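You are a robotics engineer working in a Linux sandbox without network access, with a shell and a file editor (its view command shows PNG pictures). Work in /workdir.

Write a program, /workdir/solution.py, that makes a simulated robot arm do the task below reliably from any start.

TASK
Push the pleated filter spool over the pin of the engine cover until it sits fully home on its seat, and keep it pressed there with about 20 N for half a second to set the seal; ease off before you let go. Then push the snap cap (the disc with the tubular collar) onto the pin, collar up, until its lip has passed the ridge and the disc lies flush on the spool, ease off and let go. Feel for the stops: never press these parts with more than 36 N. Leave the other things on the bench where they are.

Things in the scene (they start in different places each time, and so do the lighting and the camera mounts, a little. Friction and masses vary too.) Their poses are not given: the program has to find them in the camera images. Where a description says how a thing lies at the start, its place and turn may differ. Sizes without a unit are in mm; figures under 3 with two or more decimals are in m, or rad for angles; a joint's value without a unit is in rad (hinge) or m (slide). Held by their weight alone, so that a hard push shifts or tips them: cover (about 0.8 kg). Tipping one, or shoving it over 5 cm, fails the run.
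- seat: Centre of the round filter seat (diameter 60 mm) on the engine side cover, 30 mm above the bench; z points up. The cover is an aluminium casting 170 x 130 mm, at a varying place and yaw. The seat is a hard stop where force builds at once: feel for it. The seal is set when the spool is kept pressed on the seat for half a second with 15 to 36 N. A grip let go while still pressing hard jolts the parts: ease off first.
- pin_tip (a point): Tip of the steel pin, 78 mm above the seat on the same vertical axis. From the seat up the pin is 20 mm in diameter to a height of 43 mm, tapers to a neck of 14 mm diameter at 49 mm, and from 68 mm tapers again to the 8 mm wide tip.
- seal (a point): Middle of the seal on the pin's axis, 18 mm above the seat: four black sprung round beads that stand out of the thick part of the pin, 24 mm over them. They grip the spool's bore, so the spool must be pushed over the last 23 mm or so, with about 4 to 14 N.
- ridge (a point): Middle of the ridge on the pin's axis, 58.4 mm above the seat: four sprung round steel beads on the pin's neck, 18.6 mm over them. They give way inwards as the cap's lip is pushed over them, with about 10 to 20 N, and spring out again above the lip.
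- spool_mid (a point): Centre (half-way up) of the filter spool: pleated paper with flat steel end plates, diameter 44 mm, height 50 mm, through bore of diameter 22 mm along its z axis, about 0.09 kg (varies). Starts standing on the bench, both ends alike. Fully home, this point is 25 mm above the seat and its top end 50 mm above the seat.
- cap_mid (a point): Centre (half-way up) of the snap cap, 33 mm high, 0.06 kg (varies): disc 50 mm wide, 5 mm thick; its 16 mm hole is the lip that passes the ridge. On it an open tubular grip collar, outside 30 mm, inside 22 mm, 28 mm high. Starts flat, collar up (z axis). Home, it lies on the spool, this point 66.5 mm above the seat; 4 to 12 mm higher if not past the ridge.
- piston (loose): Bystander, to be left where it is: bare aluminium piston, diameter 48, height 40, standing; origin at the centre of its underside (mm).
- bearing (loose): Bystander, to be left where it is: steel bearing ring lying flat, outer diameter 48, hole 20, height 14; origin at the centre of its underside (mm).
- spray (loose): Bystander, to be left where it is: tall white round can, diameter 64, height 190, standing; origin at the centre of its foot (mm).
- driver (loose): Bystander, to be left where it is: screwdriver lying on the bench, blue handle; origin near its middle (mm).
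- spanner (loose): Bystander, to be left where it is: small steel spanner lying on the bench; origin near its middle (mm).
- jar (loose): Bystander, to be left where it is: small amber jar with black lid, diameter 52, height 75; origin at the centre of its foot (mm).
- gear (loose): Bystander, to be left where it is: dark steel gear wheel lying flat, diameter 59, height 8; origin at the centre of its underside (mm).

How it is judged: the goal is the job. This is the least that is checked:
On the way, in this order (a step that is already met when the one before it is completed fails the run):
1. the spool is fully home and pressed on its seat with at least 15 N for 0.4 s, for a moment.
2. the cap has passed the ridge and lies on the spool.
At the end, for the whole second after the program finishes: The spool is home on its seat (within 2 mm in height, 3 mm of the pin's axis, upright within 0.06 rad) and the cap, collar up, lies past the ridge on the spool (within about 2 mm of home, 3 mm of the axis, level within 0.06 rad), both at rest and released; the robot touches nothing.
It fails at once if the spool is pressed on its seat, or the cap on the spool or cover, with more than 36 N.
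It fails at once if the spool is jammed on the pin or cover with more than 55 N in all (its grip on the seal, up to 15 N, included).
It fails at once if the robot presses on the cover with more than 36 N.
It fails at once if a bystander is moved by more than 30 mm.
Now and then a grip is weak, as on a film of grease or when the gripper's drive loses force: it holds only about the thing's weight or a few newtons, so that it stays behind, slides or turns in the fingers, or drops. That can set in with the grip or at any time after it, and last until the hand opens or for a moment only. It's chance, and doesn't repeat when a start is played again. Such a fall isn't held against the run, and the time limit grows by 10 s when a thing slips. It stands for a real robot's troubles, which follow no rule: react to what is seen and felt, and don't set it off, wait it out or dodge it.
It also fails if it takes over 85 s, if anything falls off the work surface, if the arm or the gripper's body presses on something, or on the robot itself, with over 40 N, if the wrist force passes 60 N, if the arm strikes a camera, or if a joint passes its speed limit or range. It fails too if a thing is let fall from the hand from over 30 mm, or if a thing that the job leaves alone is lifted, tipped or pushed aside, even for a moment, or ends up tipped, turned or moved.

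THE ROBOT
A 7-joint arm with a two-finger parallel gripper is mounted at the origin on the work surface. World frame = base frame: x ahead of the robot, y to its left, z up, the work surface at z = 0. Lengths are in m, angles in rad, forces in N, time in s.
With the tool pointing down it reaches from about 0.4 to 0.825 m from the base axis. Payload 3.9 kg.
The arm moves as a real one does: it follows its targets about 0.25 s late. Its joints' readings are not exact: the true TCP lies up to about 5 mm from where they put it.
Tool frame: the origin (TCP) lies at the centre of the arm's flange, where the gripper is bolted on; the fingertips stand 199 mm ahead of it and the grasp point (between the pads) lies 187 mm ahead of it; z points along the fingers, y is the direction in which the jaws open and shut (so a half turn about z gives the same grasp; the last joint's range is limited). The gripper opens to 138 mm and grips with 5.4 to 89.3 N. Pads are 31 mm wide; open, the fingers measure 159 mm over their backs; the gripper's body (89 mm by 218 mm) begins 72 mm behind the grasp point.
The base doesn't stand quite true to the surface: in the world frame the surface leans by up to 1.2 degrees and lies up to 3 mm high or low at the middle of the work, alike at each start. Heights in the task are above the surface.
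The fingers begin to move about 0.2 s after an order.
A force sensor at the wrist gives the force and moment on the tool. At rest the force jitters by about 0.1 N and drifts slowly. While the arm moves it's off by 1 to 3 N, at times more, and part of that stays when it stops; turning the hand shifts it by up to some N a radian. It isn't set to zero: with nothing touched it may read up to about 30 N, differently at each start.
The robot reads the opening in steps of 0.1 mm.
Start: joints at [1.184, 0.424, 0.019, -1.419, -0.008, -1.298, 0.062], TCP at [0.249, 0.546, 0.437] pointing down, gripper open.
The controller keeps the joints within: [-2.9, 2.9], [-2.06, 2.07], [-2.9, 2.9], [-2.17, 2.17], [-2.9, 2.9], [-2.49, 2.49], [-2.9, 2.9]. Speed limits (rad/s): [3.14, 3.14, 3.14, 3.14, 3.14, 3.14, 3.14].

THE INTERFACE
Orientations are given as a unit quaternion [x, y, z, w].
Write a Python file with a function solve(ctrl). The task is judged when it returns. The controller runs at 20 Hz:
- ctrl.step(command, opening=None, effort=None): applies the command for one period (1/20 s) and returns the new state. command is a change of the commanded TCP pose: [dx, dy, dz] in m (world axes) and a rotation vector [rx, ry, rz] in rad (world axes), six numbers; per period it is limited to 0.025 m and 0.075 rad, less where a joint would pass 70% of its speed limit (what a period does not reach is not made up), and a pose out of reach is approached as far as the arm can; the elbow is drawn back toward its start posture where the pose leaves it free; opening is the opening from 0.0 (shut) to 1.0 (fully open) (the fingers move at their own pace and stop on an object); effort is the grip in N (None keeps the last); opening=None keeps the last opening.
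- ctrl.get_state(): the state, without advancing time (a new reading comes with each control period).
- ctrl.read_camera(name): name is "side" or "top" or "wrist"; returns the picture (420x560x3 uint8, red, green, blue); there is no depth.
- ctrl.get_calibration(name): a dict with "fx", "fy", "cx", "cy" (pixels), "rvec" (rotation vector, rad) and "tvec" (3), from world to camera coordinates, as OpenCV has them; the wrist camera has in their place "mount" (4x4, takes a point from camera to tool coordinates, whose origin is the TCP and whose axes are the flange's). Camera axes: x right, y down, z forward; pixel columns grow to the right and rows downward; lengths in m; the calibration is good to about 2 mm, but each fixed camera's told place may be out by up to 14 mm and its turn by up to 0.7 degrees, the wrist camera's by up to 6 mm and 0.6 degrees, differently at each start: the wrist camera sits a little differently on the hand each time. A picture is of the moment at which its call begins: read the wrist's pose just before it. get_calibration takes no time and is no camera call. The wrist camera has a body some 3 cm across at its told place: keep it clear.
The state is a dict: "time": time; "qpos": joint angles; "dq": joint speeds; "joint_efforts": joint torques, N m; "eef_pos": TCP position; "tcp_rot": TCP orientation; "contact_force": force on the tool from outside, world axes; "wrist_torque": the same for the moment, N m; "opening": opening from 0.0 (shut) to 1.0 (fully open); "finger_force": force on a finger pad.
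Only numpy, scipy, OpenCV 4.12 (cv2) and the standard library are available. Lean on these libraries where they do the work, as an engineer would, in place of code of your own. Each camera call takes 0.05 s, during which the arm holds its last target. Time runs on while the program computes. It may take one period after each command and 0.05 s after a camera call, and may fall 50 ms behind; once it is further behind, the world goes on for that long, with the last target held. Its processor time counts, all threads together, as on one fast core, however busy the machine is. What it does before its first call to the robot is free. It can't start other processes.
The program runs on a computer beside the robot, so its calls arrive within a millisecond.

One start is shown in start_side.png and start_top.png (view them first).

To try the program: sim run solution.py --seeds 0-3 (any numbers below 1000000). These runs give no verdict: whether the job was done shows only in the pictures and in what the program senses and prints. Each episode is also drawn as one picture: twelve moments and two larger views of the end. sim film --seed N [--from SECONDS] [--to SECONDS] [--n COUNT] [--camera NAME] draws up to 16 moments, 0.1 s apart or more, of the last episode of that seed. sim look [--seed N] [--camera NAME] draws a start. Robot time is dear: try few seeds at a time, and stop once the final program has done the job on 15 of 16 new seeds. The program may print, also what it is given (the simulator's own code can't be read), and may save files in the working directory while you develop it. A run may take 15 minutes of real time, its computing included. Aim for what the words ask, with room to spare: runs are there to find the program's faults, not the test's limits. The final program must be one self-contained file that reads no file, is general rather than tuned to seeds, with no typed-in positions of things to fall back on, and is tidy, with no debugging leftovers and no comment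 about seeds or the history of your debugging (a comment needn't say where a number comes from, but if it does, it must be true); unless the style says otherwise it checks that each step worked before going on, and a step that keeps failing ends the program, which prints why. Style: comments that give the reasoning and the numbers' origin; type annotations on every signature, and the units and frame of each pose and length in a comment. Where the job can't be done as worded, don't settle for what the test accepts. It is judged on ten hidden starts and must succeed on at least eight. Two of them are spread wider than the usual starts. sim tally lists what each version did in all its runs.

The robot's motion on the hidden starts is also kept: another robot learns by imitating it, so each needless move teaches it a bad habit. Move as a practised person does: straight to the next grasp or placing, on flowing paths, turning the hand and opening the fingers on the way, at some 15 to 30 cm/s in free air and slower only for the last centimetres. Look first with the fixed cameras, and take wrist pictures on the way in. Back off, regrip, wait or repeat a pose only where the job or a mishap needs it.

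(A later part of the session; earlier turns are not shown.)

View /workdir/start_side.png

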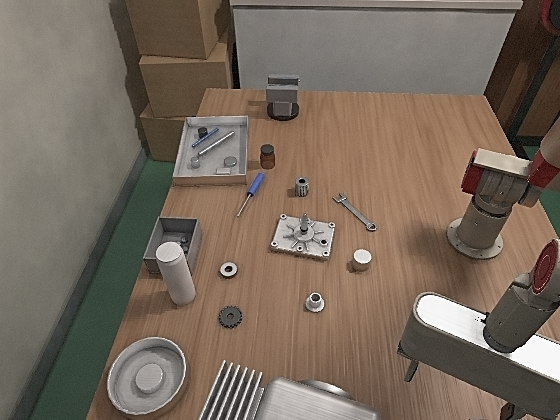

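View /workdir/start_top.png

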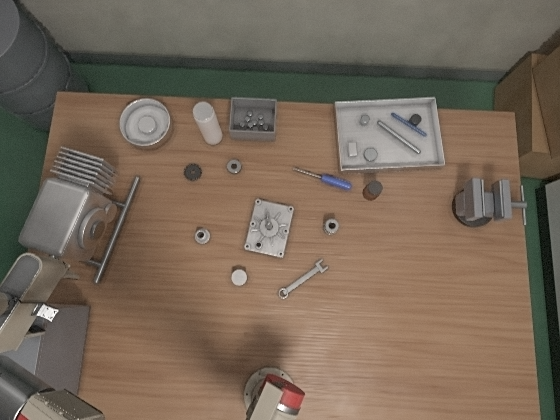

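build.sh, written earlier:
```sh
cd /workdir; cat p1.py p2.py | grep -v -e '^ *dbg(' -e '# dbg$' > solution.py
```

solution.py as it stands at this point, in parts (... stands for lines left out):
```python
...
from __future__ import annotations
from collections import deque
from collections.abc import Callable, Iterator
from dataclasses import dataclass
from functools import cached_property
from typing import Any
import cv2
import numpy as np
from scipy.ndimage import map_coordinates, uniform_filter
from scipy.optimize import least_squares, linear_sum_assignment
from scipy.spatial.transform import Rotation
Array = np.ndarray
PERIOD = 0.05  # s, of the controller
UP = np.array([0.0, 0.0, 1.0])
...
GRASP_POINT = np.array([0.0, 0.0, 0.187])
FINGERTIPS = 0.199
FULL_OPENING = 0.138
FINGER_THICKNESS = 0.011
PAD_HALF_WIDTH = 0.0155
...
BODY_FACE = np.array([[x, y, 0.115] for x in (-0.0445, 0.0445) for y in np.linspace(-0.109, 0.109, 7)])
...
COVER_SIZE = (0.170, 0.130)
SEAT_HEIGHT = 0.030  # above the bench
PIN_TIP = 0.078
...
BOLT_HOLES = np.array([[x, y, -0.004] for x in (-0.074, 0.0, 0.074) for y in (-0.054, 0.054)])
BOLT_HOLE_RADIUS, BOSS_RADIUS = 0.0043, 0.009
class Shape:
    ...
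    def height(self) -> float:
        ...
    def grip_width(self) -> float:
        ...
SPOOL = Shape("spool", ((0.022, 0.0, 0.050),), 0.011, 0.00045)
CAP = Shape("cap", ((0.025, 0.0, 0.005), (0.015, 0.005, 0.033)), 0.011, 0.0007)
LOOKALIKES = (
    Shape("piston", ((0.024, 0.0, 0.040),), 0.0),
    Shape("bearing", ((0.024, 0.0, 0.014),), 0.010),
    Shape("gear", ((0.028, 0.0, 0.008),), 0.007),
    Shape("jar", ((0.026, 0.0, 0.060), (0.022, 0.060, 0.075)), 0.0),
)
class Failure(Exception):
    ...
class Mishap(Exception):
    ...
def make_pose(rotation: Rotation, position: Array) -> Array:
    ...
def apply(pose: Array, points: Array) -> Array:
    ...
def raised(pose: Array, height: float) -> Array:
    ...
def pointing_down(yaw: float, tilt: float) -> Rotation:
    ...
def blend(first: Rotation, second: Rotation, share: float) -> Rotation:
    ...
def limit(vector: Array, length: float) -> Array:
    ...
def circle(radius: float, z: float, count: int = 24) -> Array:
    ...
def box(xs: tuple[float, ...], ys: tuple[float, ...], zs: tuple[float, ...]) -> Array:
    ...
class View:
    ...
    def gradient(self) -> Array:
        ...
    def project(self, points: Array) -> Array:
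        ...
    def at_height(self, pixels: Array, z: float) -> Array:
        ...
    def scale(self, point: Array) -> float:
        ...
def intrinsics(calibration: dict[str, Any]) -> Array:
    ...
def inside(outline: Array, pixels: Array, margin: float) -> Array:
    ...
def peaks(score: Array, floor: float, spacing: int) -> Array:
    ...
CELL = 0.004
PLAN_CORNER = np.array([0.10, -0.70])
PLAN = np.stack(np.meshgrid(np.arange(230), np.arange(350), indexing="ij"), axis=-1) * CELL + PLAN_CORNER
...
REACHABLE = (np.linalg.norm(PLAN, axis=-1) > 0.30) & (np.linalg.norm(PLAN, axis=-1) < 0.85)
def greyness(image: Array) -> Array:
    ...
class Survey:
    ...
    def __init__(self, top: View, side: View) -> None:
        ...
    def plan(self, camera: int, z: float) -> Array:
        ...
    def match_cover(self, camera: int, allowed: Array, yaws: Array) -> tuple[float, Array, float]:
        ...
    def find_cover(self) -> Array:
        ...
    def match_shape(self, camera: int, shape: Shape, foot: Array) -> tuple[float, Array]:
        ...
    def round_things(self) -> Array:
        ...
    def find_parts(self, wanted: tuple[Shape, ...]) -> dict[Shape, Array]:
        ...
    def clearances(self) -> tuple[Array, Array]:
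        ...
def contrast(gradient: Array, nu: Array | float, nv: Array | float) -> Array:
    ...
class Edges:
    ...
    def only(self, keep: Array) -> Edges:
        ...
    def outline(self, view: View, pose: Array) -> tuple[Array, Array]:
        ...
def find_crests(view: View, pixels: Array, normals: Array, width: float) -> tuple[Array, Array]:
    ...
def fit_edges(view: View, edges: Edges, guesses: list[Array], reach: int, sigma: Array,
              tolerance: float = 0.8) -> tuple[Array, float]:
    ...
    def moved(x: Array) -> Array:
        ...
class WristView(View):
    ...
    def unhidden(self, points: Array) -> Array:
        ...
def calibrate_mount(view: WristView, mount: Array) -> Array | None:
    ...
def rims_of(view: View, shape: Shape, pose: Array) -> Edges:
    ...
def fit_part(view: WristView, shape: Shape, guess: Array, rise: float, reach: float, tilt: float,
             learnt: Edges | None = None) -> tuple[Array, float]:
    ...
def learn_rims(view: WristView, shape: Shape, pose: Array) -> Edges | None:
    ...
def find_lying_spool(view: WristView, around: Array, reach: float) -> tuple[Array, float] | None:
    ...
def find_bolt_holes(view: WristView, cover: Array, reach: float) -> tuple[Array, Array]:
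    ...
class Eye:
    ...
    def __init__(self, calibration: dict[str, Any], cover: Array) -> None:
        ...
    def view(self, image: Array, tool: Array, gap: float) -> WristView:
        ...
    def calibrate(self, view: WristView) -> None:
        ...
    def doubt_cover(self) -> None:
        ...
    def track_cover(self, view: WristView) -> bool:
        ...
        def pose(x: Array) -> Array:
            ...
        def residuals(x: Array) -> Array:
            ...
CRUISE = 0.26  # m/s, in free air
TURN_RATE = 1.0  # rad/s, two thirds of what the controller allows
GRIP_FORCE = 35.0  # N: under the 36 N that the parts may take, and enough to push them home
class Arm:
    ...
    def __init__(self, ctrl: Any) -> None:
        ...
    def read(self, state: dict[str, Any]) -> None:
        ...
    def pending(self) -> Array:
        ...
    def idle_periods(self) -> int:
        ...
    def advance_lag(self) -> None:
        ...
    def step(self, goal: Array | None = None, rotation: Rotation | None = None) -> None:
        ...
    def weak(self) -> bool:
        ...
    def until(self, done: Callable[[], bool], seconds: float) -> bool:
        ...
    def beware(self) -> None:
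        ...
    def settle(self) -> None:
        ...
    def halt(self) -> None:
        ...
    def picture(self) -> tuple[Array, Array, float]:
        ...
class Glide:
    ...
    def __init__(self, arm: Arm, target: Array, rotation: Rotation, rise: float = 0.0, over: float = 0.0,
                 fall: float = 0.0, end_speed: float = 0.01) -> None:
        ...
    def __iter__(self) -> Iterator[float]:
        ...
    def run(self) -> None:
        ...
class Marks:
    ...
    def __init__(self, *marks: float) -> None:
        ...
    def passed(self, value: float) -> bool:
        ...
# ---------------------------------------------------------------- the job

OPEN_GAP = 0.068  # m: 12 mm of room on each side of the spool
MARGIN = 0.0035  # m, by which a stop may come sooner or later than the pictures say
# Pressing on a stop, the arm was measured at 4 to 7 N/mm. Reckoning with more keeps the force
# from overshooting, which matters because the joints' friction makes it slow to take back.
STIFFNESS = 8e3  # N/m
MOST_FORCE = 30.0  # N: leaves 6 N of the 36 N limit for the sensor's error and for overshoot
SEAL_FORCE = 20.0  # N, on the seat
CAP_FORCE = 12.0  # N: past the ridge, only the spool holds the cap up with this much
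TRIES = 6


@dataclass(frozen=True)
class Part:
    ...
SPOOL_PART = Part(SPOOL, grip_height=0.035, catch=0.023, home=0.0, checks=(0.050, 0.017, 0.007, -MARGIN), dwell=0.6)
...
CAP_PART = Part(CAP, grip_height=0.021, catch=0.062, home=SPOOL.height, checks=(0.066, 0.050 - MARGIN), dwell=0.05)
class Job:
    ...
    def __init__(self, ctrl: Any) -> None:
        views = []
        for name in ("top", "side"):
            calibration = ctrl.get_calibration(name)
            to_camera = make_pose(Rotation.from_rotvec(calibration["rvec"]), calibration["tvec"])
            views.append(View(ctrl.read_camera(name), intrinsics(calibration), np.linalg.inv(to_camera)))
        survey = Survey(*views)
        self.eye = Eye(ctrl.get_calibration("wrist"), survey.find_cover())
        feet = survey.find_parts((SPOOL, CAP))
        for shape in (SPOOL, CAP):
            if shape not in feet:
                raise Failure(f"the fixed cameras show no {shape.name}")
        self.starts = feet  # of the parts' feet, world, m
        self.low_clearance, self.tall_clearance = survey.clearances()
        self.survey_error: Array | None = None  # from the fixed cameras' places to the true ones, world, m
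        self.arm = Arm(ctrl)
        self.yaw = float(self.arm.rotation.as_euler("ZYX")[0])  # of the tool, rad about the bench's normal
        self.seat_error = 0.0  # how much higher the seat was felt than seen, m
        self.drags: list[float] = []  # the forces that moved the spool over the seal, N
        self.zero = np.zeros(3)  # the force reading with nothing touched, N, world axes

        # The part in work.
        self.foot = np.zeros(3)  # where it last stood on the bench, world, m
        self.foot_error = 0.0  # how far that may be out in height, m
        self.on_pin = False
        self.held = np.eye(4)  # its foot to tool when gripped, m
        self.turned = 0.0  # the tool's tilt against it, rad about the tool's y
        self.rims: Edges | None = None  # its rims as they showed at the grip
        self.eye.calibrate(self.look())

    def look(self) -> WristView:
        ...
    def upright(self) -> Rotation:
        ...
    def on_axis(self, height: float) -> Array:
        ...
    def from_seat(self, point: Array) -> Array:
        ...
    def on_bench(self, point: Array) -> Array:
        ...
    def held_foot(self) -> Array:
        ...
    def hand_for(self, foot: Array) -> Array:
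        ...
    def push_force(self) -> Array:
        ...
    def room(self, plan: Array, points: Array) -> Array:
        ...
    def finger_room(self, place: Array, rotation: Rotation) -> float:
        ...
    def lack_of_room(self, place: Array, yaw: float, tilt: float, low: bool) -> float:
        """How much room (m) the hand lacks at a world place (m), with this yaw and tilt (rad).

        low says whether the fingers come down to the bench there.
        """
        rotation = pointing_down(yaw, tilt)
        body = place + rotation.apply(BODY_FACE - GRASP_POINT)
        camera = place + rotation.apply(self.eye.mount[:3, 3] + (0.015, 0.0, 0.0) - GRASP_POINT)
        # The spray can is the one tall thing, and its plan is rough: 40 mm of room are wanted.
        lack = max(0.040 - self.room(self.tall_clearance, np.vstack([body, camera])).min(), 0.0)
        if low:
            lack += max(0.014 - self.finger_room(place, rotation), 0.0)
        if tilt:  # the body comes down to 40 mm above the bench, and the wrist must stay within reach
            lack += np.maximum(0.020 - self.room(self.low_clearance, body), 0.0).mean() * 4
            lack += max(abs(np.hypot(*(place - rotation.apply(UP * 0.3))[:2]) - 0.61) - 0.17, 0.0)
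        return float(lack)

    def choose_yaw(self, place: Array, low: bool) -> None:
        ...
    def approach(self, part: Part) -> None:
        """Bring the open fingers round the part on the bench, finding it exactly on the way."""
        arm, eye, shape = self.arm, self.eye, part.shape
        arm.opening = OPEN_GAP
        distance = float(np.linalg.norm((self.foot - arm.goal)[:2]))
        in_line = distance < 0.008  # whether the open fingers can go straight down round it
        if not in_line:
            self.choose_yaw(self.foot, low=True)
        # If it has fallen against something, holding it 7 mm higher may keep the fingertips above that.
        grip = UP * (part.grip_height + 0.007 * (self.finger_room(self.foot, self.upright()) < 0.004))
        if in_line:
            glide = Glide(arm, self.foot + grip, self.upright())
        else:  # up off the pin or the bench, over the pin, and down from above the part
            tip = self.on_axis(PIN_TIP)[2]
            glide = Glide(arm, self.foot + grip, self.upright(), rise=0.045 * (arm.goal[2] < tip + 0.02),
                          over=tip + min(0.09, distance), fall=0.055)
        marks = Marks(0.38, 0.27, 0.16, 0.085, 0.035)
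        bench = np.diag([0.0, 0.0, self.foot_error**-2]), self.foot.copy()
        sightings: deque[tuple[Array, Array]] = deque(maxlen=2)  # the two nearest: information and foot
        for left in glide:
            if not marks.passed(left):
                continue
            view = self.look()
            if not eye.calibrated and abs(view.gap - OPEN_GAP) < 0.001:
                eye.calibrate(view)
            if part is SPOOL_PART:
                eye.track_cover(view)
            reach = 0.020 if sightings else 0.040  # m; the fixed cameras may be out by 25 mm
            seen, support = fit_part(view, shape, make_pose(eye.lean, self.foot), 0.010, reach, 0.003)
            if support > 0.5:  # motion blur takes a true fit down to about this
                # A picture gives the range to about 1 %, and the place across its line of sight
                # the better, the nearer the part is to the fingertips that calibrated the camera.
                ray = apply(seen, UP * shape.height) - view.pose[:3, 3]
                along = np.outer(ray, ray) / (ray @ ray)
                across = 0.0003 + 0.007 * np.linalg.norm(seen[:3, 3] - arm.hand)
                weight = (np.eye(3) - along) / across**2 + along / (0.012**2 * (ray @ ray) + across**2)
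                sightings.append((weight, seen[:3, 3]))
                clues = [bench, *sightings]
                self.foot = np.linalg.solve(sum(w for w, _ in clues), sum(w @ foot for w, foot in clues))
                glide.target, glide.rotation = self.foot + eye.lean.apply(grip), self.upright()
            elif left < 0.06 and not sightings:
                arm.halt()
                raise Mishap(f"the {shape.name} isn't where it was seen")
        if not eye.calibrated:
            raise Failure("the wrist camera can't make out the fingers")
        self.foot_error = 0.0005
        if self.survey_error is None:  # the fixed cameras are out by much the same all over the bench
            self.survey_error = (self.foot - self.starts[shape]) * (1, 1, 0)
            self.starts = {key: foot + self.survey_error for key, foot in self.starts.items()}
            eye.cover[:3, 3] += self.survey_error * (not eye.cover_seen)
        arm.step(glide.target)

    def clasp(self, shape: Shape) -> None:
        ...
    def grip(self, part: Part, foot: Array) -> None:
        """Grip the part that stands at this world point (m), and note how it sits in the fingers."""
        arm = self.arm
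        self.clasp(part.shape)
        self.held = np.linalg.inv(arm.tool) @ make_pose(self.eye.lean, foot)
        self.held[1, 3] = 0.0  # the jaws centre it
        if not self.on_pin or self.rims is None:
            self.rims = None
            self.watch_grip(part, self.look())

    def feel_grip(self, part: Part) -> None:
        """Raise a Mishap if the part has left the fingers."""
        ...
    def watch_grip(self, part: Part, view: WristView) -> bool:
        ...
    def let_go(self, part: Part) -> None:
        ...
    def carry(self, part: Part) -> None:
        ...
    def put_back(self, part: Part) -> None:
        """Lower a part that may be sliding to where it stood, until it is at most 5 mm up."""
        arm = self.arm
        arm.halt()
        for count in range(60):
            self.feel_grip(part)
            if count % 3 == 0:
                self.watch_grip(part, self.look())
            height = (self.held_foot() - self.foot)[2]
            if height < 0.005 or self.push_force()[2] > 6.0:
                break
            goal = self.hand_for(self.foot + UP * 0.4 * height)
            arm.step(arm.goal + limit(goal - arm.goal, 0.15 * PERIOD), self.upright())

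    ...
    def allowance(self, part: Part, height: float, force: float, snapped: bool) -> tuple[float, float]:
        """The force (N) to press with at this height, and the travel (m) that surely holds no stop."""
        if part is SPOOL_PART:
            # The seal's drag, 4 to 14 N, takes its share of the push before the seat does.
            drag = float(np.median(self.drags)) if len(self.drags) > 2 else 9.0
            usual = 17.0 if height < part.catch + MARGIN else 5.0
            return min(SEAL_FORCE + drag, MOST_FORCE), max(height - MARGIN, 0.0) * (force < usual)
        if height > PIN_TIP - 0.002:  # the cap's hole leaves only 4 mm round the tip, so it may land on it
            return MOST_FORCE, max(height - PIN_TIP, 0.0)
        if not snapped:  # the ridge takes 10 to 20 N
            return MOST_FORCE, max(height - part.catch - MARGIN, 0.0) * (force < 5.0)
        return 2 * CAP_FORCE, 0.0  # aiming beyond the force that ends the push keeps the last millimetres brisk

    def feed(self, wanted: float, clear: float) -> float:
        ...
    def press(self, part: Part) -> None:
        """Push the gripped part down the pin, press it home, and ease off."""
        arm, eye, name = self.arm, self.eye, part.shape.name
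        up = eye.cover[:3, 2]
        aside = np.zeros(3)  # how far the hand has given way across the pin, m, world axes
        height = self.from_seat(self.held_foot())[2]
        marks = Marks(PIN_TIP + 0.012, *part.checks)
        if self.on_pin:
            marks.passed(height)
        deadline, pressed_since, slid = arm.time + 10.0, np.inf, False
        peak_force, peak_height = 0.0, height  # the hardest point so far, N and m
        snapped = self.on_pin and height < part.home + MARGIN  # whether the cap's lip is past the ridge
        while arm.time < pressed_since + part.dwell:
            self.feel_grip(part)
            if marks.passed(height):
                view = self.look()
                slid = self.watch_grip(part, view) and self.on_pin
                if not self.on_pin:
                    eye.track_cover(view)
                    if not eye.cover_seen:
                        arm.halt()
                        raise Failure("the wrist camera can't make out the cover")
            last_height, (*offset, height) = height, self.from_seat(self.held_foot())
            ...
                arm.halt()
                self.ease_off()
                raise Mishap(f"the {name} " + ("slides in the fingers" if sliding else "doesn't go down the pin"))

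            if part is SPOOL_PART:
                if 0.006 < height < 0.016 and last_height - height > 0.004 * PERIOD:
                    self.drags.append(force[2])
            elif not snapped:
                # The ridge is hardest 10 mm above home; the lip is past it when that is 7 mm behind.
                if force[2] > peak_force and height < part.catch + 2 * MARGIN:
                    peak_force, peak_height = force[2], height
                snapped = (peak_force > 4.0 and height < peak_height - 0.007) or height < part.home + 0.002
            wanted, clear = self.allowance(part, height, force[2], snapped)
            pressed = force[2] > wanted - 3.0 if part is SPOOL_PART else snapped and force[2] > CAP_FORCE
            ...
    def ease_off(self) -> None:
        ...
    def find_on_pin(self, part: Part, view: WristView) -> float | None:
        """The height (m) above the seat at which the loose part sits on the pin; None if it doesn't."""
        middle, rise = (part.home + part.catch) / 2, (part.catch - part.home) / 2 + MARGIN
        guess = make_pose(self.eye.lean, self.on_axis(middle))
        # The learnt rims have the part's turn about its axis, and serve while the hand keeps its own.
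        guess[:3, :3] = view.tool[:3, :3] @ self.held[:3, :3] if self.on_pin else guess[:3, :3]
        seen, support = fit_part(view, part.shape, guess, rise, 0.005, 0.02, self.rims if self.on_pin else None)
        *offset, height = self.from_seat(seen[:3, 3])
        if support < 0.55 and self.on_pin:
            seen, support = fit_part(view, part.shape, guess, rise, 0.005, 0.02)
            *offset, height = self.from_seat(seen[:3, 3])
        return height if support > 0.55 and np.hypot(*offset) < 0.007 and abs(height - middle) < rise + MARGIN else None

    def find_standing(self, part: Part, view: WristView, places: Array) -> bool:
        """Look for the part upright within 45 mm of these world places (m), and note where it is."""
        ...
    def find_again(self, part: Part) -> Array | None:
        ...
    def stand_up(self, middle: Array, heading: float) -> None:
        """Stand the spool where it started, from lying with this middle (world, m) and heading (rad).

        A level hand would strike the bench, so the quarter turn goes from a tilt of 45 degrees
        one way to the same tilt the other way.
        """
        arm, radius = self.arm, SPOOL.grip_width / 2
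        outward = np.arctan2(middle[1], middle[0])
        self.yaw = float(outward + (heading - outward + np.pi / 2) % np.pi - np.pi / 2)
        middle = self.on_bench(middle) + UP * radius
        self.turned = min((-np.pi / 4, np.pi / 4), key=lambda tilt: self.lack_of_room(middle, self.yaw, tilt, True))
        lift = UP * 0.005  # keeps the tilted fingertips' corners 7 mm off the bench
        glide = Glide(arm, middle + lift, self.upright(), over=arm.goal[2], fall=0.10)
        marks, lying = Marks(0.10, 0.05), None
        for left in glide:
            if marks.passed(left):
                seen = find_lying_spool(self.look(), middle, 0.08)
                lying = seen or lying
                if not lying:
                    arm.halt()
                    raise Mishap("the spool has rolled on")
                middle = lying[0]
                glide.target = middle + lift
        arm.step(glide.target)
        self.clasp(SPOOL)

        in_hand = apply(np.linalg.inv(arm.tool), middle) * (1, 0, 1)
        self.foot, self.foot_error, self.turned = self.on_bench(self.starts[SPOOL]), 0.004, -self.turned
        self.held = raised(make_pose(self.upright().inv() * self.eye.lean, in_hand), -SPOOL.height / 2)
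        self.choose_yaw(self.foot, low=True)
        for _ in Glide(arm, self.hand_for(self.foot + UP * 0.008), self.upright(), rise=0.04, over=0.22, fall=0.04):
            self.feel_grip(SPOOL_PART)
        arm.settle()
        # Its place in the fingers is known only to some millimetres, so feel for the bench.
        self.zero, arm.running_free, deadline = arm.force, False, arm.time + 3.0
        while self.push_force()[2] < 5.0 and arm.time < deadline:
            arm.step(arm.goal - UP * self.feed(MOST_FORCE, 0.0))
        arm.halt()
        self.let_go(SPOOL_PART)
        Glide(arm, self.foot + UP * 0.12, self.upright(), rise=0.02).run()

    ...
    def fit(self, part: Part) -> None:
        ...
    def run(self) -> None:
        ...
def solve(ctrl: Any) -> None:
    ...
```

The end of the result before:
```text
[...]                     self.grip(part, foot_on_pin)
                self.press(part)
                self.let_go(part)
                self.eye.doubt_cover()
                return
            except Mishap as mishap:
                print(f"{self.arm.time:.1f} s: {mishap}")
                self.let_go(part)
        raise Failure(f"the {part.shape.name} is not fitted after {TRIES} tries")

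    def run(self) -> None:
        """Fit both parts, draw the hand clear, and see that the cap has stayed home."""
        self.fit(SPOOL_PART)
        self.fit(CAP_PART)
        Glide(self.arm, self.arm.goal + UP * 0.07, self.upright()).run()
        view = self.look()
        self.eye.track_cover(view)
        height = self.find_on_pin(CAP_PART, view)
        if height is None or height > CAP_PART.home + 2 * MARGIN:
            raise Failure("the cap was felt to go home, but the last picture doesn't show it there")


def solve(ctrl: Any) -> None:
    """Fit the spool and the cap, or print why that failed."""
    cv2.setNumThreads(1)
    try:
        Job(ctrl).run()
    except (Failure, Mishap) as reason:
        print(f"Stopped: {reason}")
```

```bash
cd /workdir; python3 - <<'E'
def edit(f,pairs):
    s=open(f).read()
    for a,b in pairs:
        assert s.count(a)==1,(s.count(a),a)
        s=s.replace(a,b)
    open(f,'w').write(s)
edit('p2.py',[
("MOST_FORCE = 30.0  # N: leaves 6 N of the 36 N limit for the sensor's error and for overshoot\n",
 "MOST_FORCE = 32.0  # N: 4 N under the limit, and still 18 N on the seat when the seal drags its most\nRIDGE_FORCE = 28.0  # N: halfway between the 20 N that the ridge may take and the limit\n"),
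("            return MOST_FORCE, max(height - PIN_TIP, 0.0)","            return RIDGE_FORCE, max(height - PIN_TIP, 0.0)"),
("        if not snapped:  # the ridge takes 10 to 20 N\n            return MOST_FORCE,","        if not snapped:\n            return RIDGE_FORCE,"),
("may be out by 25 mm","may be out by some 25 mm"),
("            drag = float(np.median(self.drags)) if len(self.drags) > 2 else 9.0\n            usual = 17.0 if height < part.catch + MARGIN else 5.0\n",
 "            drag = float(np.median(self.drags)) if len(self.drags) > 2 else 9.0\n            usual = 17.0 if height < part.catch + MARGIN else 5.0  # N; more than this means a stop\n"),
("        self.held = raised(make_pose(self.upright().inv()","        # The tool's pose at the other tilt is the one that has the spool upright.\n        self.held = raised(make_pose(self.upright().inv()"),
("        self.rims: Edges | None = None  # its rims as they showed at the grip\n","        self.rims: Edges | None = None  # its rims as they showed at the grip\n\n"),
("""        guess[:3, :3] = view.tool[:3, :3] @ self.held[:3, :3] if self.on_pin else guess[:3, :3]
        seen, support = fit_part(view, part.shape, guess, rise, 0.005, 0.02, self.rims if self.on_pin else None)
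        *offset, height = self.from_seat(seen[:3, 3])
        dbg("onpin", self.arm.time, support, np.array(offset) * 1e3, height * 1e3)
        if support < 0.55 and self.on_pin:
            seen, support = fit_part(view, part.shape, guess, rise, 0.005, 0.02)
            *offset, height = self.from_seat(seen[:3, 3])
            dbg("onpin", self.arm.time, support, np.array(offset) * 1e3, height * 1e3)
        return height if support > 0.55 and np.hypot(*offset) < 0.007 and abs(height - middle) < rise + MARGIN else None
""","""        if self.on_pin:
            guess[:3, :3] = view.tool[:3, :3] @ self.held[:3, :3]
        for rims in (self.rims, None) if self.on_pin else (None,):
            seen, support = fit_part(view, part.shape, guess, rise, 0.005, 0.02, rims)
            *offset, height = self.from_seat(seen[:3, 3])
            dbg("onpin", self.arm.time, support, np.array(offset) * 1e3, height * 1e3)
            if support > 0.55 and np.hypot(*offset) < 0.007 and abs(height - middle) < rise + MARGIN:
                return height
        return None
"""),
("""        lack = max(0.040""","""        lack = max(0.040"""),
("""        if tilt:  # the body comes down to 40 mm above the bench, and the wrist must stay within reach
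            lack += np.maximum(0.020 - self.room(self.low_clearance, body), 0.0).mean() * 4
""","""        if tilt:  # the body comes down to 40 mm above the bench, so low things count too
            lack += np.maximum(0.020 - self.room(self.low_clearance, body), 0.0).mean() * 4
            # The wrist, some 0.3 m behind the hand, is to stay 0.44 to 0.78 m from the base.
"""),
("""            self.watch_grip(part, self.look())
            height = (self.held_foot() - self.foot)[2]
            if height < 0.005 or self.push_force()[2] > 6.0:
""","""            self.watch_grip(part, self.look())
            height = (self.held_foot() - self.foot)[2]
            if height < 0.005 or self.push_force()[2] > 6.0:  # N, twice the sensor's error in motion
"""),
])
E
bash build.sh; awk 'length>120{print FNR": "length}' solution.py; python3 - <<'E'
import ast
t=ast.parse(open('/workdir/solution.py').read())
src=open('/workdir/solution.py').read()
import re
for n in ast.walk(t):
    if isinstance(n,ast.FunctionDef):
        if n.returns is None or any(a.annotation is None and a.arg!='self' for a in n.args.args): print('ann',n.name)
        if not ast.get_docstring(n) and n.name!='__init__': print('doc',n.name)
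        if len(re.findall(r'\b'+n.name+r'\b',src))<2: print('unused',n.name)
        st={x.id for x in ast.walk(n) if isinstance(x,ast.Name) and isinstance(x.ctx,ast.Store)}
        ld={x.id for x in ast.walk(n) if isinstance(x,ast.Name) and isinstance(x.ctx,ast.Load)}
        if st-ld-{'_'}: print('var',n.name,st-ld)
for n in t.body:
    names=[a.asname or a.name for a in n.names] if isinstance(n,(ast.Import,ast.ImportFrom)) else [x.id for x in ast.walk(n.targets[0]) if isinstance(x,ast.Name)] if isinstance(n,ast.Assign) else []
    for k in names:
        if len(re.findall(r'\b'+k+r'\b',src))<2: print('unused',k)
E
sim run solution.py --seeds 100-103
```

```text
doc __iter__
unused __iter__
unused annotations
seed 100: ran (24.57 s, 0.28 s of it while the program computed)
  peaks (forces smoothed over 0.04 s; joint_speed as a share of its limit): {'wrist_N': 25.5, 'joint_speed': 0.41}
seed 101: ran (22.37 s, 0.33 s of it while the program computed)
  peaks (forces smoothed over 0.04 s; joint_speed as a share of its limit): {'wrist_N': 27.85, 'joint_speed': 0.16}
seed 102: ran (23.24 s, 0.29 s of it while the program computed)
  peaks (forces smoothed over 0.04 s; joint_speed as a share of its limit): {'wrist_N': 25.89, 'joint_speed': 0.24}
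seed 103: ran (24.75 s, 0.3 s of it while the program computed)
  peaks (forces smoothed over 0.04 s; joint_speed as a share of its limit): {'wrist_N': 26.82, 'joint_speed': 0.17}
  printed:
    13.8 s: the grip on the cap is weak
seed 100 drawn, picture: /workdir/pics/film_66_100.png
seed 101 drawn, picture: /workdir/pics/film_66_101.png
seed 102 drawn, picture: /workdir/pics/film_66_102.png
seed 103 drawn, picture: /workdir/pics/film_66_103.png
4 run
```

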